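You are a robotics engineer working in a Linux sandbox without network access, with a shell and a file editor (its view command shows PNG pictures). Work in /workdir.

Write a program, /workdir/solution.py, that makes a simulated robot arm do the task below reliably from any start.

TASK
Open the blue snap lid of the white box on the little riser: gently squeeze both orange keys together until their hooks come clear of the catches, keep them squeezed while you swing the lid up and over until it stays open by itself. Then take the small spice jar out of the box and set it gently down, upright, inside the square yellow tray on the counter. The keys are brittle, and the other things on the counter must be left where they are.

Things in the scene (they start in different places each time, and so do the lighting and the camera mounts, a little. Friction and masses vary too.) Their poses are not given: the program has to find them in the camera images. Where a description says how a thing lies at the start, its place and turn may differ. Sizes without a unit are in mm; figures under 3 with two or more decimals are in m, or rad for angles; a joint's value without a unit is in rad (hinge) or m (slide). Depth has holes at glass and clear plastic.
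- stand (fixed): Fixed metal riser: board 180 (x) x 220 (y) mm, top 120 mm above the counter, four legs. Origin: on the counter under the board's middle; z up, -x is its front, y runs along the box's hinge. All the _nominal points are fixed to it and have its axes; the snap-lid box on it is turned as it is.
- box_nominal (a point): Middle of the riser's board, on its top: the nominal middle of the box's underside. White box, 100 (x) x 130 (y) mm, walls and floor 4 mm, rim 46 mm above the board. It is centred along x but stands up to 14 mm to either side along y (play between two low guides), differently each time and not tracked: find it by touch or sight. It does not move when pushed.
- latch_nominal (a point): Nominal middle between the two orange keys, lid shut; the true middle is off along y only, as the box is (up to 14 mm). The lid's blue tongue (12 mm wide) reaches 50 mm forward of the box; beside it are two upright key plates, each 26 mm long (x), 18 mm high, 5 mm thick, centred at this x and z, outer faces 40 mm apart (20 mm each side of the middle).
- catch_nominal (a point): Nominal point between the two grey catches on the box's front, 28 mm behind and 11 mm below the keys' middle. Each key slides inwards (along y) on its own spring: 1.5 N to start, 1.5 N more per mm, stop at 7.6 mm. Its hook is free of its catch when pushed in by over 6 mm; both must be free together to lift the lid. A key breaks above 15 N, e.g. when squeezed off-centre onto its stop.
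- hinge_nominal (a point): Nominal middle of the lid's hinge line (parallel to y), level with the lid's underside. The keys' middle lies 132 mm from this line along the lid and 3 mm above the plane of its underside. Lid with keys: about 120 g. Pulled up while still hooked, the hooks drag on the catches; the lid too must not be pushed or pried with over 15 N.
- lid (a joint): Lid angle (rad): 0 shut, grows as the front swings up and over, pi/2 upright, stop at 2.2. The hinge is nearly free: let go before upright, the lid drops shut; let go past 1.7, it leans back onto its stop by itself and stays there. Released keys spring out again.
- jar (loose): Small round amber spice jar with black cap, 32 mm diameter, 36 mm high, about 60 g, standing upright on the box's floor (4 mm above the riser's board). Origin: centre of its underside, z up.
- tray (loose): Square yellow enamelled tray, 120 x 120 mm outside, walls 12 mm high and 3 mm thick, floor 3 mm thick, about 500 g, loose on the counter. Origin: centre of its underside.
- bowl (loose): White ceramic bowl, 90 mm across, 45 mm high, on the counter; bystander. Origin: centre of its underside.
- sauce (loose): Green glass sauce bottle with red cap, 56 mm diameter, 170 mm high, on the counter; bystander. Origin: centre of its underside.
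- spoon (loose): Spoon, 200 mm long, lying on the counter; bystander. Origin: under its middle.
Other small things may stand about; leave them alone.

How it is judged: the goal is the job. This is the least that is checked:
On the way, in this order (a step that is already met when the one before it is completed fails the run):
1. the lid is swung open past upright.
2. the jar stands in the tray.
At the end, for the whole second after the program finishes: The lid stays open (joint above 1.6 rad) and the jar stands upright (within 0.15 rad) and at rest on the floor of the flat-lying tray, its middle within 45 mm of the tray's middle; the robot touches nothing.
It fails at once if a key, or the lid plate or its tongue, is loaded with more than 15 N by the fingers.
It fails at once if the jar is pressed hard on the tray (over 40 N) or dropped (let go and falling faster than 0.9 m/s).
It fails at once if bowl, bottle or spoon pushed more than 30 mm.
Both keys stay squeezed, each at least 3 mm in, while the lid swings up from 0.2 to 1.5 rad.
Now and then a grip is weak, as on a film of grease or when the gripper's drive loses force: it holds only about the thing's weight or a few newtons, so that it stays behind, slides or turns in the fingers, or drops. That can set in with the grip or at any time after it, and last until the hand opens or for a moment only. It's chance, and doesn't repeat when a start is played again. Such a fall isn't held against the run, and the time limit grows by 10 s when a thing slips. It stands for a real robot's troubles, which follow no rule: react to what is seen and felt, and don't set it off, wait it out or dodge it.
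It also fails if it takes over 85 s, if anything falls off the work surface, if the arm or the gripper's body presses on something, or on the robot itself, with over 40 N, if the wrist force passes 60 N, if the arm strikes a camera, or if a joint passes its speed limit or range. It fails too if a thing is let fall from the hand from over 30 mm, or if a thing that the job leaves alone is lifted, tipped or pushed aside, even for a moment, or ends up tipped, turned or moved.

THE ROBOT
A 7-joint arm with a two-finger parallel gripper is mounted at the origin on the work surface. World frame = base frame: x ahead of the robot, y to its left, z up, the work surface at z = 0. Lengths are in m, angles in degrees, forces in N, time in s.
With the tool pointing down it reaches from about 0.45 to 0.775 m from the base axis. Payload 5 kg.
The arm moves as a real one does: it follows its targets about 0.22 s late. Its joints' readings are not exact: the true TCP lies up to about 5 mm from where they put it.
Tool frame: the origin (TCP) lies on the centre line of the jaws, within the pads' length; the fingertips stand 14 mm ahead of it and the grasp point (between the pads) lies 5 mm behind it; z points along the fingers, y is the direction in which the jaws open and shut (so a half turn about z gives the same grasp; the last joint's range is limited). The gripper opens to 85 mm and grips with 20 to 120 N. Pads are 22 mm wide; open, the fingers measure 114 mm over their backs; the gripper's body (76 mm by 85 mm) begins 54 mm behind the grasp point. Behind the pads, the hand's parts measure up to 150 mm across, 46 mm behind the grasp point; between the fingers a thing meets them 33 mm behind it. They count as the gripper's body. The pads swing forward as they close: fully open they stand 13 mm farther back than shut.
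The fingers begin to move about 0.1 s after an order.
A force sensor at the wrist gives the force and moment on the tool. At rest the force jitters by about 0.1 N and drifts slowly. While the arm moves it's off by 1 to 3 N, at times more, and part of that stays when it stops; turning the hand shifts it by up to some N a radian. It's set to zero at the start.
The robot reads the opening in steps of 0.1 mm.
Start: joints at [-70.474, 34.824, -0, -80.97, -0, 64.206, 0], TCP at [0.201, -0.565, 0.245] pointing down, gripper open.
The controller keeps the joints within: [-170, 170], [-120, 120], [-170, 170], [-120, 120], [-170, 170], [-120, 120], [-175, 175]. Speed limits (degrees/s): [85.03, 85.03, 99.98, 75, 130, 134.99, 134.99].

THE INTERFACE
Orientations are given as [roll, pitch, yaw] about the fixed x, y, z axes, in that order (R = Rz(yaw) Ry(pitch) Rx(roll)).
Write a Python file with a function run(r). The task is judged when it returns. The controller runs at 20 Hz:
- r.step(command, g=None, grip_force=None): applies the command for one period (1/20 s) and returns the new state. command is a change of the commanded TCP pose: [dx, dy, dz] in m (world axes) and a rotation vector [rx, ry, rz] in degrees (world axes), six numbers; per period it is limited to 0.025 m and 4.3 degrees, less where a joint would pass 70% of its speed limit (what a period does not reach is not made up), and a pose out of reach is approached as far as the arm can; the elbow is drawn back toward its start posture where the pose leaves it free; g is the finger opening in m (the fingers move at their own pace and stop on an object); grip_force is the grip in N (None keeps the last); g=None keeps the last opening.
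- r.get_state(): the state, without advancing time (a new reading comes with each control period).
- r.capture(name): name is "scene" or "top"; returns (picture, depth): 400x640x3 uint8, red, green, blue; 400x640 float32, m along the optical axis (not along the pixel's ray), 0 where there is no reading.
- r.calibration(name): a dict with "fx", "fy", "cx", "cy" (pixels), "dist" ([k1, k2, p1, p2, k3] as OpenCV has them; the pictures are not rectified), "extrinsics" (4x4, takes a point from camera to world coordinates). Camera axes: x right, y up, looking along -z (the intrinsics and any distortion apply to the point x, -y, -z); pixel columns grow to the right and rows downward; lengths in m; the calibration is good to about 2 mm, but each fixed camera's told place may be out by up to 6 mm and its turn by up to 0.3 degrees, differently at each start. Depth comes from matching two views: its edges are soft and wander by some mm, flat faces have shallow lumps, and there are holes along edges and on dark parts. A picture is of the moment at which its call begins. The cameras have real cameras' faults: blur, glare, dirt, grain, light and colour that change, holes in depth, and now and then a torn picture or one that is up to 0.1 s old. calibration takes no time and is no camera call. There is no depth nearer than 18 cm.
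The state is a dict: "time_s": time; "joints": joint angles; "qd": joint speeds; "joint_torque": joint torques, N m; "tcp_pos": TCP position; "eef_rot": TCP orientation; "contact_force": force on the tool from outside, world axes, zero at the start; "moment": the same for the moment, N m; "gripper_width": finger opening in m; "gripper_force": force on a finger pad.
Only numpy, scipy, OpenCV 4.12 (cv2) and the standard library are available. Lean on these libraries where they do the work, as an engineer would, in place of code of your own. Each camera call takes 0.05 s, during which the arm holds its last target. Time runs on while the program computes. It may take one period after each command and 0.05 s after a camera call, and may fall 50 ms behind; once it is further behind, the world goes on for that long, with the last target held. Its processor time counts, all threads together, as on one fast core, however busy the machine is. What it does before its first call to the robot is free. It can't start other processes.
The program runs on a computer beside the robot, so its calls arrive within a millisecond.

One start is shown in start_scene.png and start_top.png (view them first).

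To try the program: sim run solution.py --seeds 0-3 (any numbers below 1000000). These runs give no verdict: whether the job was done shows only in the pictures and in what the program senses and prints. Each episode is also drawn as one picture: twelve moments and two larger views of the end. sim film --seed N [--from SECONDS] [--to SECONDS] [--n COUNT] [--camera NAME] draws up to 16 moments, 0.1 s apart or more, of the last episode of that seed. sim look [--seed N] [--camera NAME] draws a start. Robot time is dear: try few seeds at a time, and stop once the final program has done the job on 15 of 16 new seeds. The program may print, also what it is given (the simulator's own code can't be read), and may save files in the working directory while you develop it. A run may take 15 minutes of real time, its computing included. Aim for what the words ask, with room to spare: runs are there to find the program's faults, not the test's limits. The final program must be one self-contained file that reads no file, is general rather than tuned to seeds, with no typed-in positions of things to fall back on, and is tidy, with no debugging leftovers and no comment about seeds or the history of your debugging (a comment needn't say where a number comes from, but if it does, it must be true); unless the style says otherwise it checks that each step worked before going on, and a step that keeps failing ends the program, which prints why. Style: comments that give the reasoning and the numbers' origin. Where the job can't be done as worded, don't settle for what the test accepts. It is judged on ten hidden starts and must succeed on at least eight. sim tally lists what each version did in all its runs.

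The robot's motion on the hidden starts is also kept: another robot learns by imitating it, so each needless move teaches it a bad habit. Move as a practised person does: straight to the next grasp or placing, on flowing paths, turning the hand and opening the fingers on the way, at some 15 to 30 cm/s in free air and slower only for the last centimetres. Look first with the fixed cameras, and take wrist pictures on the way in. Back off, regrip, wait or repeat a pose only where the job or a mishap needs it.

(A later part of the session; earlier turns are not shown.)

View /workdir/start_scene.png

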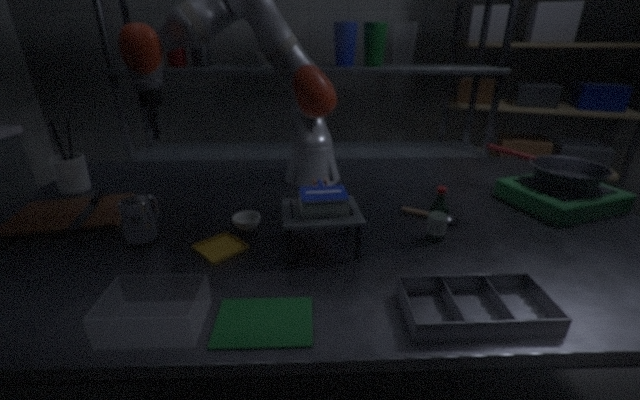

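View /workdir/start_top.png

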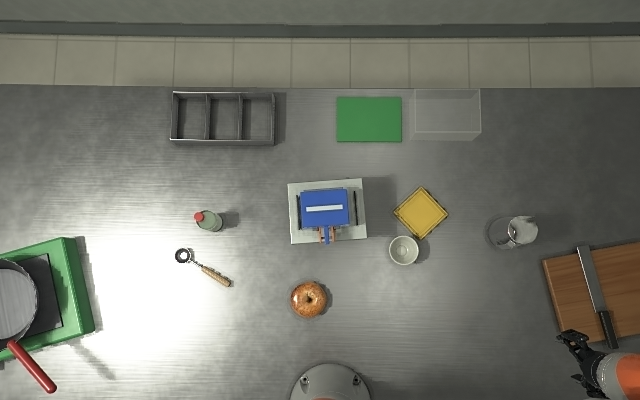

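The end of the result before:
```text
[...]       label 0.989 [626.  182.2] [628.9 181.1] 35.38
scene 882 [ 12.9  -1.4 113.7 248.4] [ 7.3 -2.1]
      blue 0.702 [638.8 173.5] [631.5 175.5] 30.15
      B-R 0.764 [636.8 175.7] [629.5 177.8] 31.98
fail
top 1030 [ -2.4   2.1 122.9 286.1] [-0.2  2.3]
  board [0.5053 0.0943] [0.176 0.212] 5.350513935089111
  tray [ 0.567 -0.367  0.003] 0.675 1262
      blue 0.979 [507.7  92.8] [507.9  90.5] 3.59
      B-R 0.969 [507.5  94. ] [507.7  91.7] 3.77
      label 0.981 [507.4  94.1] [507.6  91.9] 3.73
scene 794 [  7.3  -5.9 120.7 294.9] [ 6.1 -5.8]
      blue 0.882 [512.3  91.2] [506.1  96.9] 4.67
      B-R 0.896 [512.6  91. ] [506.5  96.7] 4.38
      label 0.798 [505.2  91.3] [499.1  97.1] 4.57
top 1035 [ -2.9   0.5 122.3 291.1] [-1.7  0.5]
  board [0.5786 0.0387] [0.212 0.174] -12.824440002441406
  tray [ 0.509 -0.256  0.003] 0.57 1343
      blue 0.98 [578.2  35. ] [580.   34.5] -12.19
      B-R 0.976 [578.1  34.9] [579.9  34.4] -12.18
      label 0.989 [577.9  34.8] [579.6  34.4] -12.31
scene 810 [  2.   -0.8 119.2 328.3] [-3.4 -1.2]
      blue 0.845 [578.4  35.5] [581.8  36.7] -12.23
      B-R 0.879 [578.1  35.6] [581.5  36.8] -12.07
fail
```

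```bash
cd /workdir; cat > solution.py <<'E'
import cv2
import numpy as np
from scipy.interpolate import BSpline
from scipy.optimize import least_squares
from scipy.spatial.transform import Rotation, Slerp

DT = 0.05
LID_TOP = 0.171
HINGE = np.array([0.050, 0.0, 0.166])
KEYS = np.array([-0.082, 0.0, 0.169])
UP = np.array([0.0, 0.0, 1.0])

class Failure(Exception):
    pass

class Camera:
    def __init__(self, r, name):
        self.r, self.name = r, name
        c = r.calibration(name)
        self.K = np.array([[c["fx"], 0, c["cx"]], [0, c["fy"], c["cy"]], [0, 0, 1]])
        self.dist = np.asarray(c["dist"], float)
        T = np.asarray(c["extrinsics"], float)
        self.R, self.t = T[:3, :3] * [1, -1, -1], T[:3, 3].copy()
        # 4-pixel grid
        u, v = np.meshgrid(np.arange(160) * 4 + 1.5, np.arange(100) * 4 + 1.5)
        n = cv2.undistortPoints(np.dstack([u, v]).reshape(-1, 1, 2), self.K, self.dist)
        n = cv2.resize(n.reshape(100, 160, 2).astype(np.float32), (640, 400))
        self.rays = np.dstack([n, np.ones((400, 640), np.float32)])

    def look(self, frames=3):
        shots = [self.r.capture(self.name) for _ in range(frames)]
        if frames == 1:
            return shots[0][0].astype(np.float32), shots[0][1]
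        mid = lambda a, b, c: np.maximum(np.minimum(a, b), np.minimum(np.maximum(a, b), c))
        return mid(*[s[0] for s in shots]).astype(np.float32), mid(*[s[1] for s in shots])

    def points(self, depth):
        d = np.where(depth > 0, depth, np.nan).astype(np.float32)
        return cv2.transform(self.rays * d[..., None], np.c_[self.R, self.t])

    def register(self, depth):
        P = self.points(depth)[::4, ::4].reshape(-1, 3).astype(float)
        Q = P[(abs(P[:, 2]) < 0.025) & (P[:, 0] > 0) & (P[:, 0] < 0.9) & (abs(P[:, 1]) < 0.7)]
        for _ in range(4):
            A = np.c_[Q[:, :2], np.ones(len(Q))]
            w = np.linalg.lstsq(A, Q[:, 2], rcond=None)[0]
            e = Q[:, 2] - A @ w
            Q = Q[abs(e) < 2.5 * e.std()]
        self.R = Rotation.from_rotvec([-w[1], w[0], 0]).as_matrix() @ self.R
        self.t[2] -= w @ [*self.t[:2], 1]
        P = self.points(depth)
        Q = P[(np.hypot(P[..., 0], P[..., 1]) < 0.135) & (P[..., 0] > 0.02) & (abs(P[..., 2] - 0.0625) < 0.0375)].astype(float)
        if len(Q) > 200:
            fit = least_squares(lambda c: np.linalg.norm(Q[:, :2] - c, axis=1) - (0.121 - 0.285 * Q[:, 2]), [0, 0], loss="cauchy", f_scale=0.001, max_nfev=15)
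            self.t[:2] -= np.clip(fit.x, -0.008, 0.008)

    def sample(self, image, P):
        q = (P - self.t) @ self.R
        x, y = q[..., 0] / q[..., 2], q[..., 1] / q[..., 2]
        s = x * x + y * y
        k = 1 + s * (self.dist[0] + s * (self.dist[1] + s * self.dist[4]))
        u, v = self.K[0, 0] * k * x + self.K[0, 2], self.K[1, 1] * k * y + self.K[1, 2]
        return cv2.remap(image, u.astype(np.float32), v.astype(np.float32), cv2.INTER_LINEAR)

class Frame:
    def __init__(self, xy, yaw):
        self.origin, self.yaw = np.array([xy[0], xy[1], 0.0]), yaw
        self.R = Rotation.from_euler("z", yaw).as_matrix()
        self.x, self.y = self.R[:, 0], self.R[:, 1]
    def world(self, p):
        return np.asarray(p) @ self.R.T + self.origin
    def local(self, p):
        return (np.asarray(p) - self.origin) @ self.R

def biggest_blob(mask):
    n, labels, stats, _ = cv2.connectedComponentsWithStats(mask.astype(np.uint8))
    return labels == 1 + stats[1:, cv2.CC_STAT_AREA].argmax() if n > 1 else mask

def find_box(cam, image, P):
    blue = (image[..., 2] - image[..., 0]) / (image.sum(2) + 20)
    high = (abs(P[..., 2] - LID_TOP) < 0.012) & (abs(P[..., 0] - 0.6) < 0.3) & (abs(P[..., 1]) < 0.45)
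    lid = biggest_blob(cv2.morphologyEx(high.astype(np.uint8), cv2.MORPH_OPEN, np.ones((7, 7))))
    centre, size, angle = cv2.minAreaRect(P[lid & high][:, :2])
    yaw = np.radians(angle + (90 if size[0] > size[1] else 0))
    box = Frame(centre, (yaw + np.pi / 2) % np.pi - np.pi / 2)
    res = 0.0015
    u, v = np.meshgrid(*[np.arange(-72, 73) * res] * 2)
    band = lambda a, lo, hi: np.clip(np.minimum(a - lo, hi - a) / res + 0.5, 0, 1)
    model = band(u, -0.05, 0.05) * band(v, -0.065, 0.065) - band(u, -0.007, 0.007) * band(v, -0.05, 0.05) + band(u, -0.1, -0.05) * band(v, -0.006, 0.006)
    model = cv2.GaussianBlur(model.astype(np.float32), (0, 0), 1.3)
    for channel, mask in ((blue, u < 1), (-image[..., 0], (abs(u) < 0.025) & (abs(v) < 0.058))):
        view = cam.sample(channel, box.world(np.dstack([u, v, np.full_like(u, LID_TOP)])))
        score, W = cv2.findTransformECC(model, view, np.eye(2, 3, dtype=np.float32), cv2.MOTION_EUCLIDEAN, (3, 25, 1e-4), mask.astype(np.uint8), 3)
        box = Frame(box.world([*((W @ [72, 72, 1] - 72) * res), 0]), box.yaw + np.arctan2(W[1, 0], W[0, 0]))
    return box

def hand(yaw, lean=0.0):
    return Rotation.from_euler("xyz", [np.pi, -lean, yaw])

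def pad_setback(w):
    return 0.0572 - np.sqrt(0.0575 ** 2 - (w / 2 - 0.0055) ** 2)

class Arm:
    def __init__(self, r):
        self.r = r
        self.s = r.get_state()
        self.p = np.array(self.s["tcp_pos"])
        self.R = Rotation.from_euler("xyz", self.s["eef_rot"], degrees=True)
        self.g = 0.085
    pos = property(lambda self: np.asarray(self.s["tcp_pos"]))
    force = property(lambda self: np.asarray(self.s["contact_force"]))
    width = property(lambda self: self.s["gripper_width"])
    def step(self, p=None, R=None, g=None, grip=None):
        p = self.p if p is None else np.array(p)
        R = self.R if R is None else R
        self.g = self.g if g is None else g
        self.s = self.r.step([*(p - self.p), *(R * self.R.inv()).as_rotvec(degrees=True)], self.g, grip)
        self.p, self.R = p, R
    def hold(self, n):
        f = []
        for _ in range(n):
            self.step(); f.append(self.force)
        return np.mean(f, 0)
    def move(self, via, R=None, g=None, speed=0.28, end_speed=0.05, turn_by=0.8):
        pts = np.array([self.p, *via])
        k = min(3, len(pts) - 1)
        knots = np.r_[[0] * k, np.linspace(0, 1, len(pts) - k + 1), [1] * k]
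        path = BSpline(knots, pts, k)(np.linspace(0, 1, 200))
        s = np.r_[0, np.cumsum(np.linalg.norm(np.diff(path, axis=0), axis=1))]
        L = s[-1]
        v = np.minimum(speed, np.minimum(np.sqrt(2 * 0.6 * s) + 0.005, np.minimum(np.sqrt(2 * 0.4 * (L - s)) + 0.005, end_speed + 3 * (L - s))))
        t = np.r_[0, np.cumsum(np.diff(s) / (0.5 * (v[1:] + v[:-1])))]
        n = int(np.ceil(t[-1] / DT))
        turn = Slerp([0, 1], Rotation.concatenate([self.R, self.R if R is None else R]))
        for i in range(1, n + 1):
            p = [np.interp(t[-1] * i / n, t, c) for c in path.T]
            self.step(p, turn(smooth(i / n / turn_by)), g)

def smooth(x):
    x = np.clip(x, 0, 1)
    return x * x * (3 - 2 * x)

def run(r):
    cam = Camera(r, "top")
    image, depth = cam.look()
    cam.register(depth)
    P = cam.points(depth)
    box = find_box(cam, image, P)
    print("box", box.origin, np.degrees(box.yaw), r.get_state()["time_s"])
    r.note("box", box)
    arm = Arm(r)
    keys = box.world(KEYS)
    lean0, lean1 = np.radians(12), 0
    R0 = hand(box.yaw, lean0)
    z = R0.apply(UP)
    arm.step(grip=20)
    arm.move([keys - 0.12 * z - 0.1 * box.y, keys - 0.10 * z, keys - 0.04 * z, keys], R0, 0.060)
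    arm.hold(8)
    zero = arm.hold(4)
    r.note("squeeze")
    centre = keys.copy()
    for i in range(70):
        g = max(0.0275, arm.g - (0.001 if arm.g > 0.034 else 0.0005))
        f = box.local(box.origin + arm.force - zero)
        s = (0.04 - arm.width) / 2
        F = abs(f[1])
        e = 0
        if F > 0.4:
            e = (F - 1.5) / 1500 - s if F > 3000 * max(s, 0) + 1.5 else min(F / 3000, max(s, 0))
            e = max(e, F / 6000)
            centre += box.y * 0.6 * ((arm.pos - centre) @ box.y + np.sign(f[1]) * e) * 1
        arm.step(centre + z * pad_setback(min(0.04, arm.width)), g=g)
    r.note("squeezed")
    arm.hold(10)
    r.note("open")
    arm.step(g=0.06); arm.hold(20)
E
cat > wrap.py <<'E'

_run = run
def run(r):
    import pickle, os, traceback
    class W:
        def __init__(s): s.log=[]; s.caps=[]; s.notes=[]
        def step(s,c,g=None,grip_force=None):
            st=r.step(c,g,grip_force); s.log.append((list(c),g,st)); return st
        def get_state(s): return r.get_state()
        def calibration(s,n): return r.calibration(n)
        def capture(s,n):
            t=r.get_state()['time_s']; x=r.capture(n); s.caps.append((t,n,x)); return x
        def note(s,n,b=None): s.notes.append((r.get_state()['time_s'],n,b and (b.origin,b.yaw)))
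    w=W()
    try: _run(w)
    except Exception: traceback.print_exc()
    finally:
        c=r.calibration('top')
        key='%d'%abs(int(c['extrinsics'][0,3]*1e5))
        print('log',key,'t',r.get_state()['time_s'])
        pickle.dump(dict(log=w.log,caps=w.caps,notes=w.notes,top=c,scene=r.calibration('scene')),open(f'd/l{key}.pkl','wb'))
E
cat > go <<'E'
#!/bin/bash
cat solution.py wrap.py > dev.py; sim run dev.py --seeds "$@"
E
chmod +x go
cat > sh.py <<'E'
import pickle,sys,numpy as np
from scipy.spatial.transform import Rotation as Ro
o=pickle.load(open(f'd/l{sys.argv[1]}.pkl','rb'));t0,t1=float(sys.argv[2]),float(sys.argv[3]);k=int(sys.argv[4]) if len(sys.argv)>4 else 1
org,yaw=[n[2] for n in o['notes'] if n[2]][0];R=Ro.from_euler('z',yaw).as_matrix()
print([(round(n[0],2),n[1]) for n in o['notes']])
p=np.array([0.200538,-0.565481,0.245321])
np.set_printoptions(suppress=True,linewidth=200,formatter={'float':lambda x:'%7.2f'%x})
for i,(c,g,s) in enumerate(o['log']):
    p=p+c[:3]
    if t0<=s['time_s']<=t1 and i%k==0: print('%.2f'%s['time_s'],(p-org)@R*1e3,(s['tcp_pos']-org)@R*1e3,'F',s['contact_force']@R,'g %.1f %.1f %.2f'%((g or 0)*1e3,s['gripper_width']*1e3,s['gripper_force']))
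E
./go 0
```

```text
seed 0: ran (1.45 s)
  peaks (forces smoothed over 0.04 s; joint_speed as a share of its limit): {'wrist_N': 0.03, 'joint_speed': 0.0}
  printed:
    Traceback (most recent call last):
      File "/workdir/dev.py", line 191, in run
        try: _run(w)
             ~~~~^^^
      File "/workdir/dev.py", line 148, in run
        box = find_box(cam, image, P)
      File "/workdir/dev.py", line 83, in find_box
        centre, size, angle = cv2.minAreaRect(P[lid & high][:, :2])
                              ~~~~~~~~~~~~~~~^^^^^^^^^^^^^^^^^^^^^^
    cv2.error: OpenCV(4.12.0) /io/opencv/modules/imgproc/src/convhull.cpp:143: error: (-215:Assertion failed) total >= 0 && (depth == CV_32F || depth == CV_32S) in function 'convexHull'
    
    log 38129 t 0.15
1 run
```

```bash
cd /workdir; cat > off.py <<'E'
import pickle,glob,time,numpy as np,solution as S
class F:
    def __init__(s,o): s.o=o;s.i=0
    def calibration(s,n): return s.o[n+'_cal']
    def capture(s,n): s.i+=1; return s.o[n][s.i%len(s.o[n])]
for f in sorted(glob.glob('d/c*.pkl')):
    cam=S.Camera(F(pickle.load(open(f,'rb'))),'top');t=time.process_time()
    im,d=cam.look();cam.register(d);P=cam.points(d);print(P.dtype,P.shape,np.nanmedian(P,(0,1)))
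    b=S.find_box(cam,im,P);print(f,b.origin.round(4),np.degrees(b.yaw).round(2),time.process_time()-t)
E
python3 off.py
```

```text
float32 (400, 640, 3) [ 5.8113575e-01  6.2728450e-02 -3.4157903e-04]
Traceback (most recent call last):
  File "/workdir/off.py", line 9, in <module>
    b=S.find_box(cam,im,P);print(f,b.origin.round(4),np.degrees(b.yaw).round(2),time.process_time()-t)
  File "/workdir/solution.py", line 83, in find_box
    centre, size, angle = cv2.minAreaRect(P[lid & high][:, :2])
                          ~~~~~~~~~~~~~~~^^^^^^^^^^^^^^^^^^^^^^
cv2.error: OpenCV(4.12.0) /io/opencv/modules/imgproc/src/convhull.cpp:143: error: (-215:Assertion failed) total >= 0 && (depth == CV_32F || depth == CV_32S) in function 'convexHull'
```

```bash
cd /workdir; sed -i 's/P\[lid & high\]\[:, :2\])/P[lid \& high, :2].copy())/' solution.py; python3 off.py | grep -v float32 && ./go 0 && python3 sh.py 38129 0 20
```

```text
d/c0_879.pkl [0.6321 0.124  0.    ] -16.46 0.03929156999999994
d/c1_881.pkl [0.6392 0.0043 0.    ] 1.24 0.03452375699999999
d/c2_875.pkl [0.577  0.0396 0.    ] -22.34 0.03057611299999996
d/c3_877.pkl [0.6289 0.181  0.    ] 35.34 0.03162761599999997
d/c4_2432.pkl [0.5074 0.092  0.    ] 3.72 0.030558182999999906
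d/c5_2429.pkl [0.5797 0.0345 0.    ] -12.35 0.029899043000000125
seed 0: ran (10.5 s)
  peaks (forces smoothed over 0.04 s; joint_speed as a share of its limit): {'wrist_N': 8.03, 'joint_speed': 0.45}
  printed:
    box [0.57706488 0.04006265 0.        ] -22.352934844036806 0.15
    log 38129 t 9.2
seed 0 drawn, picture: /workdir/pics/film_8_0.png
1 run
[(0.15, 'box'), (4.15, 'squeeze'), (7.65, 'squeezed'), (8.15, 'open')]
0.20 [-117.94 -703.24  245.32] [-117.94 -703.24  245.32] F [  -0.14   -0.09   -0.19] g 85.0 85.4 0.00
0.25 [-117.87 -699.32  245.59] [-117.94 -703.24  245.32] F [  -0.01   -0.18    0.04] g 60.0 85.4 0.00
0.30 [-117.80 -695.40  245.85] [-117.91 -703.02  245.33] F [  -0.15   -0.89    0.04] g 60.0 85.1 0.00
0.35 [-117.72 -691.48  246.12] [-117.90 -701.97  245.37] F [  -0.21   -0.39    0.22] g 60.0 79.5 0.00
0.40 [-117.65 -687.56  246.38] [-117.92 -700.12  245.48] F [  -0.25   -0.78    0.30] g 60.0 72.8 0.00
0.45 [-117.54 -681.55  246.79] [-117.84 -697.58  245.68] F [   0.11   -0.48    0.09] g 60.0 65.8 0.00
0.50 [-117.38 -672.46  247.40] [-117.76 -694.44  245.90] F [  -0.06   -0.75   -0.09] g 60.0 60.4 0.00
0.55 [-117.19 -662.17  248.09] [-117.67 -690.39  246.18] F [  -0.26   -1.14   -0.77] g 60.0 60.0 0.00
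0.60 [-116.97 -650.45  248.88] [-117.53 -684.98  246.56] F [  -0.41   -1.60   -0.21] g 60.0 60.0 0.00
0.65 [-116.73 -637.09  249.77] [-117.32 -678.07  247.05] F [  -0.57   -0.69    0.06] g 60.0 60.0 0.00
0.70 [-116.48 -623.29  250.68] [-117.05 -669.64  247.66] F [  -0.74   -1.61   -0.15] g 60.0 60.0 0.00
0.75 [-116.22 -609.32  251.59] [-116.71 -659.72  248.38] F [  -0.89   -1.98    0.44] g 60.0 60.0 0.00
0.80 [-115.96 -595.36  252.51] [-116.33 -648.53  249.19] F [  -0.60   -0.80   -0.52] g 60.0 60.0 0.00
0.85 [-115.70 -581.39  253.41] [-115.94 -636.40  250.06] F [   0.45   -1.25    0.05] g 60.0 60.0 0.00
0.90 [-115.44 -567.42  254.31] [-115.55 -623.61  250.96] F [  -0.36   -0.95   -0.34] g 60.0 60.0 0.00
0.95 [-115.18 -553.46  255.20] [-115.17 -610.38  251.87] F [  -0.31   -1.11   -0.53] g 60.0 60.0 0.00
1.00 [-114.92 -539.49  256.08] [-114.82 -596.86  252.78] F [  -0.16   -0.01   -0.69] g 60.0 60.0 0.00
1.05 [-114.66 -525.52  256.96] [-114.49 -583.16  253.69] F [  -0.24   -0.07   -0.01] g 60.0 60.0 0.00
1.10 [-114.40 -511.55  257.82] [-114.18 -569.34  254.59] F [  -0.15   -0.08   -0.38] g 60.0 60.0 0.00
1.15 [-114.13 -497.59  258.68] [-113.87 -555.46  255.48] F [   0.20    0.08   -0.19] g 60.0 60.0 0.00
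1.20 [-113.87 -483.62  259.53] [-113.58 -541.53  256.36] F [   0.16    0.91   -0.52] g 60.0 60.0 0.00
1.25 [-113.60 -469.65  260.37] [-113.29 -527.57  257.23] F [  -0.54   -0.23    0.06] g 60.0 60.0 0.00
1.30 [-113.34 -455.68  261.19] [-113.01 -513.60  258.09] F [  -1.17   -0.59   -0.31] g 60.0 60.0 0.00
1.35 [-113.07 -441.70  262.01] [-112.73 -499.61  258.94] F [  -0.92    0.28   -1.23] g 60.0 60.0 0.00
1.40 [-112.80 -427.73  262.82] [-112.45 -485.63  259.78] F [  -0.82    1.04   -0.58] g 60.0 60.0 0.00
1.45 [-112.53 -413.76  263.61] [-112.18 -471.64  260.60] F [  -0.13   -0.97   -0.29] g 60.0 60.0 0.00
1.50 [-112.26 -399.79  264.39] [-111.91 -457.66  261.41] F [  -0.56    0.82   -0.18] g 60.0 60.0 0.00
1.55 [-111.98 -385.81  265.15] [-111.63 -443.68  262.21] F [  -0.77    0.37   -0.02] g 60.0 60.0 0.00
1.60 [-111.71 -371.84  265.90] [-111.36 -429.70  263.00] F [  -0.72    0.70   -0.06] g 60.0 60.0 0.00
1.65 [-111.43 -357.86  266.63] [-111.09 -415.72  263.77] F [  -0.47    0.70    0.42] g 60.0 60.0 0.00
1.70 [-111.15 -343.89  267.34] [-110.82 -401.75  264.53] F [  -0.58   -0.21   -0.30] g 60.0 60.0 0.00
1.75 [-110.87 -329.91  268.04] [-110.55 -387.78  265.27] F [  -0.85    0.47   -0.63] g 60.0 60.0 0.00
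1.80 [-110.58 -315.93  268.71] [-110.28 -373.83  265.99] F [  -1.14   -0.15   -0.41] g 60.0 60.0 0.00
1.85 [-110.29 -301.95  269.36] [-110.01 -359.87  266.69] F [   0.06   -0.13   -0.58] g 60.0 60.0 0.00
1.90 [-110.00 -287.97  269.98] [-109.73 -345.93  267.38] F [  -0.11   -0.31   -0.15] g 60.0 60.0 0.00
1.95 [-109.71 -273.99  270.58] [-109.46 -331.98  268.05] F [   0.34    0.28   -0.65] g 60.0 60.0 0.00
2.00 [-109.41 -260.01  271.14] [-109.18 -318.05  268.69] F [  -0.65   -0.41   -0.10] g 60.0 60.0 0.00
2.05 [-109.11 -246.02  271.67] [-108.90 -304.11  269.31] F [   0.29    0.16   -0.07] g 60.0 60.0 0.00
2.10 [-108.80 -232.04  272.16] [-108.62 -290.18  269.91] F [  -0.93   -0.43    0.33] g 60.0 60.0 0.00
2.15 [-108.48 -218.05  272.61] [-108.33 -276.26  270.47] F [  -1.45    0.03   -0.66] g 60.0 60.0 0.00
2.20 [-108.16 -204.06  273.01] [-107.98 -262.34  271.06] F [  -1.52   -0.89   -0.01] g 60.0 60.0 0.00
2.25 [-107.83 -190.07  273.34] [-107.73 -248.42  271.52] F [  -0.53   -0.33    0.49] g 60.0 60.0 0.00
2.30 [-107.50 -176.08  273.62] [-107.44 -234.50  271.98] F [  -1.22    0.38    0.34] g 60.0 60.0 0.00
2.35 [-107.15 -162.09  273.81] [-107.14 -220.57  272.40] F [  -0.62   -0.43   -0.68] g 60.0 60.0 0.00
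2.40 [-106.79 -148.10  273.91] [-106.83 -206.65  272.77] F [  -0.77   -0.42   -0.86] g 60.0 60.0 0.00
2.45 [-106.41 -134.10  273.89] [-106.50 -192.73  273.08] F [  -1.25    0.14   -0.46] g 60.0 60.0 0.00
2.50 [-106.01 -120.11  273.73] [-106.17 -178.81  273.31] F [  -1.16   -0.66   -0.56] g 60.0 60.0 0.00
2.55 [-105.58 -106.13  273.38] [-105.82 -164.87  273.50] F [  -0.88   -0.54   -0.22] g 60.0 60.0 0.00
2.60 [-105.11  -92.15  272.78] [-105.48 -150.95  273.58] F [  -0.96   -1.27   -0.41] g 60.0 60.0 0.00
2.65 [-104.60  -78.19  271.84] [-105.07 -136.99  273.54] F [  -0.59   -0.45   -0.16] g 60.0 60.0 0.00
2.70 [-104.00  -64.29  270.37] [-104.66 -123.04  273.34] F [  -1.21    0.03   -0.94] g 60.0 60.0 0.00
2.75 [-103.26  -50.51  268.03] [-104.21 -109.10  272.93] F [  -0.80    0.27   -0.85] g 60.0 60.0 0.00
2.80 [-102.25  -37.15  264.06] [-103.71  -95.17  272.20] F [  -0.26   -0.39   -0.85] g 60.0 60.0 0.00
2.85 [-100.73  -25.13  257.13] [-103.13  -81.31  270.97] F [  -0.48   -1.08    0.76] g 60.0 60.0 0.00
2.90 [ -98.73  -15.48  247.72] [-102.39  -67.63  268.91] F [  -0.45   -0.50    1.09] g 60.0 60.0 0.00
2.95 [ -96.50   -8.79  237.23] [-101.43  -54.47  265.51] F [  -0.84    0.44    1.64] g 60.0 60.0 0.00
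3.00 [ -94.24   -4.69  226.58] [-100.16  -42.38  260.44] F [  -1.05   -0.66    1.39] g 60.0 60.0 0.00
3.05 [ -92.11   -2.39  216.54] [ -98.68  -31.73  253.75] F [  -0.70    0.38    1.39] g 60.0 60.0 0.00
3.10 [ -90.23   -1.19  207.71] [ -97.00  -22.97  245.76] F [  -0.78    1.94    0.80] g 60.0 60.0 0.00
3.15 [ -88.60   -0.58  200.07] [ -95.24  -16.14  237.01] F [  -0.73    1.07   -0.43] g 60.0 60.0 0.00
3.20 [ -87.20   -0.27  193.48] [ -93.48  -11.05  228.04] F [  -1.03    0.15   -0.48] g 60.0 60.0 0.00
3.25 [ -86.00   -0.12  187.80] [ -91.80   -7.40  219.33] F [  -0.57    0.20   -0.36] g 60.0 60.0 0.00
3.30 [ -84.96   -0.05  182.91] [ -90.23   -4.85  211.17] F [  -0.65   -0.08   -1.23] g 60.0 60.0 0.00
3.35 [ -84.06   -0.02  178.71] [ -88.80   -3.13  203.72] F [  -0.69   -0.87   -0.67] g 60.0 60.0 0.00
3.40 [ -83.29   -0.00  175.08] [ -87.52   -1.98  197.04] F [  -1.12   -0.61   -0.52] g 60.0 60.0 0.00
3.45 [ -82.65   -0.00  172.04] [ -86.38   -1.23  191.12] F [  -1.09   -0.39   -0.28] g 60.0 60.0 0.00
3.50 [ -82.21   -0.00  170.00] [ -85.36   -0.75  185.93] F [  -0.74    0.07   -1.11] g 60.0 60.0 0.00
3.55 [ -82.00   -0.00  169.00] [ -84.48   -0.46  181.45] F [  -0.56   -0.64   -1.28] g 60.0 60.0 0.00
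3.60 [ -82.00   -0.00  169.00] [ -83.76   -0.28  177.73] F [  -1.07   -0.58   -1.57] g 60.0 60.0 0.00
3.65 [ -82.00   -0.00  169.00] [ -83.19   -0.18  174.88] F [  -0.95   -0.59   -1.41] g 60.0 60.0 0.00
3.70 [ -82.00   -0.00  169.00] [ -82.80   -0.12  172.80] F [  -0.84   -0.58   -0.84] g 60.0 60.0 0.00
3.75 [ -82.00   -0.00  169.00] [ -82.54   -0.07  171.42] F [  -0.85   -0.39   -1.12] g 60.0 60.0 0.00
3.80 [ -82.00   -0.00  169.00] [ -82.35   -0.05  170.52] F [  -0.73   -0.63   -0.53] g 60.0 60.0 0.00
3.85 [ -82.00   -0.00  169.00] [ -82.23   -0.04  169.95] F [  -0.80   -0.65   -0.40] g 60.0 60.0 0.00
3.90 [ -82.00   -0.00  169.00] [ -82.15   -0.02  169.59] F [  -0.74   -0.78   -0.52] g 60.0 60.0 0.00
3.95 [ -82.00   -0.00  169.00] [ -82.10   -0.01  169.36] F [  -0.96   -0.52   -0.40] g 60.0 60.0 0.00
4.00 [ -82.00   -0.00  169.00] [ -82.06   -0.01  169.23] F [  -1.25   -0.49   -0.38] g 60.0 60.0 0.00
4.05 [ -82.00   -0.00  169.00] [ -82.04   -0.00  169.14] F [  -1.00   -0.55   -0.39] g 60.0 60.0 0.00
4.10 [ -82.00   -0.00  169.00] [ -82.03   -0.00  169.08] F [  -1.03   -0.61   -0.24] g 60.0 60.0 0.00
4.15 [ -82.00   -0.00  169.00] [ -82.02   -0.00  169.05] F [  -1.25   -0.39   -0.16] g 60.0 60.0 0.00
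4.20 [ -81.68   -0.00  167.48] [ -82.01   -0.01  169.02] F [  -1.06   -0.44   -0.13] g 59.0 60.0 0.00
4.25 [ -81.68   -0.00  167.48] [ -81.99    0.00  168.93] F [  -0.94   -0.47    0.11] g 58.0 60.0 0.00
4.30 [ -81.68   -0.00  167.48] [ -81.91    0.01  168.61] F [  -0.87   -0.45   -0.23] g 57.0 59.0 0.00
4.35 [ -81.68   -0.00  167.48] [ -81.85    0.01  168.27] F [  -0.92   -0.70   -0.57] g 56.0 58.1 0.00
4.40 [ -81.68   -0.00  167.48] [ -81.80   -0.00  168.00] F [  -1.25   -0.58   -0.42] g 55.0 57.0 0.00
4.45 [ -81.68   -0.00  167.48] [ -81.76   -0.00  167.81] F [  -0.98   -0.44   -0.64] g 54.0 56.0 0.00
4.50 [ -81.68   -0.00  167.48] [ -81.74   -0.00  167.69] F [  -0.85   -0.52   -0.40] g 53.0 55.1 0.00
4.55 [ -81.68   -0.00  167.48] [ -81.72   -0.00  167.61] F [  -0.92   -0.43   -0.36] g 52.0 54.1 0.00
4.60 [ -81.68   -0.00  167.48] [ -81.71   -0.00  167.55] F [  -0.92   -0.44   -0.38] g 51.0 53.0 0.00
4.65 [ -81.68   -0.00  167.48] [ -81.70    0.00  167.52] F [  -0.95   -0.43   -0.43] g 50.0 52.0 0.00
4.70 [ -81.68   -0.00  167.48] [ -81.69    0.00  167.50] F [  -1.11   -0.50   -0.36] g 49.0 51.1 0.00
4.75 [ -81.68   -0.00  167.48] [ -81.69    0.00  167.49] F [  -0.92   -0.69   -0.22] g 48.0 50.0 0.00
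4.80 [ -81.68   -0.00  167.48] [ -81.68   -0.00  167.48] F [  -0.93   -0.50   -0.47] g 47.0 49.0 0.00
4.85 [ -81.68   -0.00  167.48] [ -81.68    0.00  167.48] F [  -0.97   -0.59   -0.37] g 46.0 48.0 0.08
4.90 [ -81.68   -0.00  167.48] [ -81.70    0.10  167.50] F [  -2.28    1.31    0.72] g 45.0 47.1 0.86
4.95 [ -81.68    2.31  167.48] [ -81.69    0.19  167.52] F [  -2.53    1.89    1.24] g 44.0 46.1 1.11
5.00 [ -81.68    3.23  167.48] [ -81.68    0.36  167.54] F [  -2.66    1.67    1.78] g 43.0 45.0 1.31
5.05 [ -81.68    3.28  167.48] [ -81.67    0.89  167.56] F [  -2.37    1.75    1.94] g 42.0 44.0 1.27
5.10 [ -81.68    3.36  167.48] [ -81.64    1.61  167.57] F [  -2.06    1.71    1.58] g 41.0 43.1 1.13
5.15 [ -81.68    3.52  167.48] [ -81.63    2.22  167.58] F [  -1.90    1.38    1.51] g 40.0 42.1 1.06
5.20 [ -81.68    3.53  167.48] [ -81.62    2.69  167.58] F [  -1.64    1.34    1.63] g 39.0 41.0 1.07
5.25 [ -81.68    3.47  167.48] [ -81.61    3.07  167.58] F [  -1.52    1.28    2.11] g 38.0 40.1 1.16
5.30 [ -81.68    3.41  167.48] [ -81.61    3.34  167.59] F [  -1.85    1.79    2.63] g 37.0 39.1 1.53
5.35 [ -81.70    3.64  167.59] [ -81.64    3.42  167.58] F [  -2.48    0.77    4.19] g 36.0 38.1 2.61
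5.40 [ -81.73    3.76  167.71] [ -81.66    3.49  167.59] F [  -3.45    0.46    4.79] g 35.0 37.1 3.26
5.45 [ -81.75    3.80  167.82] [ -81.68    3.58  167.63] F [  -3.96    0.12    5.95] g 34.0 36.2 3.90
5.50 [ -81.77    3.79  167.93] [ -81.71    3.68  167.69] F [  -4.37   -0.20    6.14] g 33.5 35.1 4.54
5.55 [ -81.80    3.79  168.05] [ -81.74    3.76  167.77] F [  -4.47   -0.31    6.96] g 33.0 34.1 5.18
5.60 [ -81.82    3.79  168.14] [ -81.76    3.81  167.86] F [  -4.40   -0.62    6.21] g 32.5 33.6 5.50
5.65 [ -81.83    3.79  168.19] [ -81.78    3.84  167.95] F [  -4.28   -0.47    5.94] g 32.0 33.2 5.82
5.70 [ -81.84    3.79  168.24] [ -81.79    3.86  168.04] F [  -4.01   -0.53    5.32] g 31.5 32.7 6.14
5.75 [ -81.85    3.79  168.29] [ -81.81    3.86  168.11] F [  -3.58   -0.60    4.91] g 31.0 32.2 6.46
5.80 [ -81.86    3.79  168.33] [ -81.83    3.87  168.18] F [  -3.55   -0.51    4.52] g 30.5 31.7 6.77
5.85 [ -81.87    3.79  168.37] [ -81.84    3.87  168.24] F [  -3.43   -0.53    4.36] g 30.0 31.2 7.09
5.90 [ -81.88    3.79  168.42] [ -81.86    3.87  168.29] F [  -3.36   -0.54    4.27] g 29.5 30.7 7.41
5.95 [ -81.89    3.79  168.46] [ -81.87    3.87  168.34] F [  -3.21   -0.52    4.14] g 29.0 30.1 7.73
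6.00 [ -81.90    3.79  168.51] [ -81.88    3.87  168.39] F [  -3.16   -0.40    4.25] g 28.5 29.6 8.05
6.05 [ -81.90    3.79  168.55] [ -81.89    3.87  168.43] F [  -3.34   -0.60    4.01] g 28.0 29.2 8.37
6.10 [ -81.91    3.79  168.59] [ -81.91    3.87  168.48] F [  -3.39   -0.30    3.94] g 27.5 28.7 8.69
6.15 [ -81.92    3.79  168.63] [ -81.92    3.87  168.52] F [  -3.22   -0.48    3.71] g 27.5 28.2 9.01
6.20 [ -81.93    3.79  168.66] [ -81.93    3.87  168.56] F [  -3.35   -0.42    3.80] g 27.5 27.7 9.33
6.25 [ -81.94    3.79  168.70] [ -81.93    3.87  168.60] F [  -3.14   -0.45    3.26] g 27.5 27.7 9.34
6.30 [ -81.94    3.79  168.70] [ -81.94    3.86  168.64] F [  -2.86   -0.50    2.77] g 27.5 27.7 9.33
6.35 [ -81.94    3.79  168.70] [ -81.94    3.86  168.66] F [  -2.54   -0.32    2.48] g 27.5 27.7 9.33
6.40 [ -81.94    3.79  168.70] [ -81.94    3.86  168.69] F [  -2.38   -0.50    2.09] g 27.5 27.7 9.33
6.45 [ -81.94    3.79  168.70] [ -81.94    3.85  168.70] F [  -2.31   -0.35    1.88] g 27.5 27.7 9.33
6.50 [ -81.94    3.79  168.70] [ -81.95    3.85  168.71] F [  -2.13   -0.22    1.74] g 27.5 27.7 9.33
6.55 [ -81.94    3.79  168.70] [ -81.95    3.85  168.72] F [  -2.08   -0.41    1.70] g 27.5 27.7 9.33
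6.60 [ -81.94    3.79  168.70] [ -81.95    3.85  168.72] F [  -2.01   -0.42    1.67] g 27.5 27.7 9.32
6.65 [ -81.94    3.79  168.70] [ -81.95    3.85  168.73] F [  -2.04   -0.41    1.37] g 27.5 27.7 9.32
6.70 [ -81.94    3.79  168.70] [ -81.95    3.85  168.73] F [  -2.01   -0.32    1.47] g 27.5 27.7 9.32
6.75 [ -81.94    3.79  168.70] [ -81.95    3.85  168.73] F [  -1.94   -0.19    1.65] g 27.5 27.7 9.32
6.80 [ -81.94    3.79  168.70] [ -81.95    3.85  168.73] F [  -2.04   -0.28    1.63] g 27.5 27.7 9.32
6.85 [ -81.94    3.79  168.70] [ -81.95    3.84  168.73] F [  -1.87   -0.33    1.55] g 27.5 27.7 9.32
6.90 [ -81.94    3.79  168.70] [ -81.95    3.84  168.73] F [  -2.10   -0.53    1.57] g 27.5 27.7 9.32
6.95 [ -81.94    3.79  168.70] [ -81.95    3.85  168.73] F [  -2.12   -0.29    1.53] g 27.5 27.7 9.32
7.00 [ -81.94    3.79  168.70] [ -81.95    3.84  168.73] F [  -2.14   -0.14    1.40] g 27.5 27.7 9.32
7.05 [ -81.94    3.79  168.70] [ -81.95    3.84  168.73] F [  -1.93   -0.40    1.45] g 27.5 27.7 9.32
7.10 [ -81.94    3.79  168.70] [ -81.95    3.84  168.73] F [  -2.08   -0.20    1.39] g 27.5 27.7 9.32
7.15 [ -81.94    3.79  168.70] [ -81.95    3.84  168.73] F [  -2.11   -0.40    1.24] g 27.5 27.7 9.32
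7.20 [ -81.94    3.79  168.70] [ -81.95    3.84  168.73] F [  -2.07   -0.22    1.32] g 27.5 27.7 9.32
7.25 [ -81.94    3.79  168.70] [ -81.95    3.84  168.73] F [  -2.10   -0.41    1.35] g 27.5 27.7 9.32
7.30 [ -81.94    3.79  168.70] [ -81.95    3.84  168.73] F [  -1.98   -0.29    1.36] g 27.5 27.7 9.32
7.35 [ -81.94    3.79  168.70] [ -81.95    3.84  168.73] F [  -1.97   -0.10    1.49] g 27.5 27.7 9.32
7.40 [ -81.94    3.90  168.70] [ -81.95    3.85  168.73] F [  -1.94   -0.40    1.36] g 27.5 27.7 9.32
7.45 [ -81.94    3.90  168.70] [ -81.95    3.85  168.73] F [  -1.88   -0.40    1.44] g 27.5 27.7 9.32
7.50 [ -81.94    3.90  168.70] [ -81.95    3.87  168.73] F [  -1.88   -0.51    1.36] g 27.5 27.7 9.32
7.55 [ -81.94    3.90  168.70] [ -81.95    3.89  168.72] F [  -1.98   -0.41    1.46] g 27.5 27.7 9.32
7.60 [ -81.94    3.90  168.70] [ -81.95    3.91  168.73] F [  -1.96   -0.51    1.44] g 27.5 27.7 9.32
7.65 [ -81.94    3.90  168.70] [ -81.95    3.92  168.72] F [  -1.88   -0.54    1.41] g 27.5 27.7 9.32
7.70 [ -81.94    3.90  168.70] [ -81.95    3.92  168.72] F [  -1.94   -0.54    1.36] g 27.5 27.7 9.32
7.75 [ -81.94    3.90  168.70] [ -81.95    3.92  168.72] F [  -2.01   -0.46    1.17] g 27.5 27.7 9.32
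7.80 [ -81.94    3.90  168.70] [ -81.95    3.93  168.72] F [  -1.87   -0.33    1.33] g 27.5 27.7 9.32
7.85 [ -81.94    3.90  168.70] [ -81.95    3.93  168.72] F [  -1.97   -0.54    1.29] g 27.5 27.7 9.32
7.90 [ -81.94    3.90  168.70] [ -81.95    3.93  168.72] F [  -2.03   -0.44    1.27] g 27.5 27.7 9.32
7.95 [ -81.94    3.90  168.70] [ -81.96    3.93  168.72] F [  -1.86   -0.38    1.30] g 27.5 27.7 9.32
8.00 [ -81.94    3.90  168.70] [ -81.95    3.93  168.72] F [  -1.92   -0.37    1.26] g 27.5 27.7 9.32
8.05 [ -81.94    3.90  168.70] [ -81.96    3.93  168.72] F [  -1.90   -0.31    1.18] g 27.5 27.7 9.32
8.10 [ -81.94    3.90  168.70] [ -81.95    3.93  168.72] F [  -1.82   -0.22    1.36] g 27.5 27.7 9.32
8.15 [ -81.94    3.90  168.70] [ -81.95    3.93  168.72] F [  -1.91   -0.33    1.34] g 27.5 27.7 9.32
8.20 [ -81.94    3.90  168.70] [ -81.96    3.93  168.72] F [  -1.79   -0.47    1.23] g 60.0 27.7 9.32
8.25 [ -81.94    3.90  168.70] [ -81.96    3.93  168.72] F [  -1.86   -0.53    1.43] g 60.0 27.7 9.32
8.30 [ -81.94    3.90  168.70] [ -81.87    3.94  168.73] F [   2.60   -0.34   -1.33] g 60.0 33.6 5.43
8.35 [ -81.94    3.90  168.70] [ -81.75    3.95  168.77] F [  -0.82   -1.10    0.34] g 60.0 41.0 0.00
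8.40 [ -81.94    3.90  168.70] [ -81.90    3.90  168.71] F [  -0.93   -0.65   -0.21] g 60.0 48.4 0.00
8.45 [ -81.94    3.90  168.70] [ -81.93    3.90  168.70] F [  -0.89   -0.36   -0.08] g 60.0 55.8 0.00
8.50 [ -81.94    3.90  168.70] [ -81.94    3.91  168.70] F [  -0.75   -0.36   -0.28] g 60.0 59.8 0.00
8.55 [ -81.94    3.90  168.70] [ -81.94    3.90  168.69] F [  -0.96   -0.53   -0.34] g 60.0 60.0 0.00
8.60 [ -81.94    3.90  168.70] [ -81.94    3.91  168.70] F [  -0.86   -0.50   -0.18] g 60.0 60.0 0.00
8.65 [ -81.94    3.90  168.70] [ -81.94    3.90  168.70] F [  -0.75   -0.58   -0.33] g 60.0 60.0 0.00
8.70 [ -81.94    3.90  168.70] [ -81.94    3.91  168.70] F [  -0.76   -0.42   -0.37] g 60.0 60.0 0.00
8.75 [ -81.94    3.90  168.70] [ -81.94    3.90  168.69] F [  -0.90   -0.54   -0.39] g 60.0 60.0 0.00
8.80 [ -81.94    3.90  168.70] [ -81.94    3.90  168.70] F [  -0.78   -0.52   -0.25] g 60.0 60.0 0.00
8.85 [ -81.94    3.90  168.70] [ -81.94    3.91  168.70] F [  -0.78   -0.46   -0.34] g 60.0 60.0 0.00
8.90 [ -81.94    3.90  168.70] [ -81.94    3.91  168.70] F [  -0.96   -0.53   -0.37] g 60.0 60.0 0.00
8.95 [ -81.94    3.90  168.70] [ -81.94    3.91  168.69] F [  -1.03   -0.47   -0.14] g 60.0 60.0 0.00
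9.00 [ -81.94    3.90  168.70] [ -81.94    3.91  168.70] F [  -0.88   -0.48   -0.30] g 60.0 60.0 0.00
9.05 [ -81.94    3.90  168.70] [ -81.94    3.90  168.70] F [  -0.79   -0.60   -0.35] g 60.0 60.0 0.00
9.10 [ -81.94    3.90  168.70] [ -81.94    3.91  168.70] F [  -0.91   -0.36   -0.28] g 60.0 60.0 0.00
9.15 [ -81.94    3.90  168.70] [ -81.94    3.90  168.69] F [  -0.82   -0.58   -0.26] g 60.0 60.0 0.00
9.20 [ -81.94    3.90  168.70] [ -81.94    3.90  168.70] F [  -0.87   -0.50   -0.30] g 60.0 60.0 0.00
```

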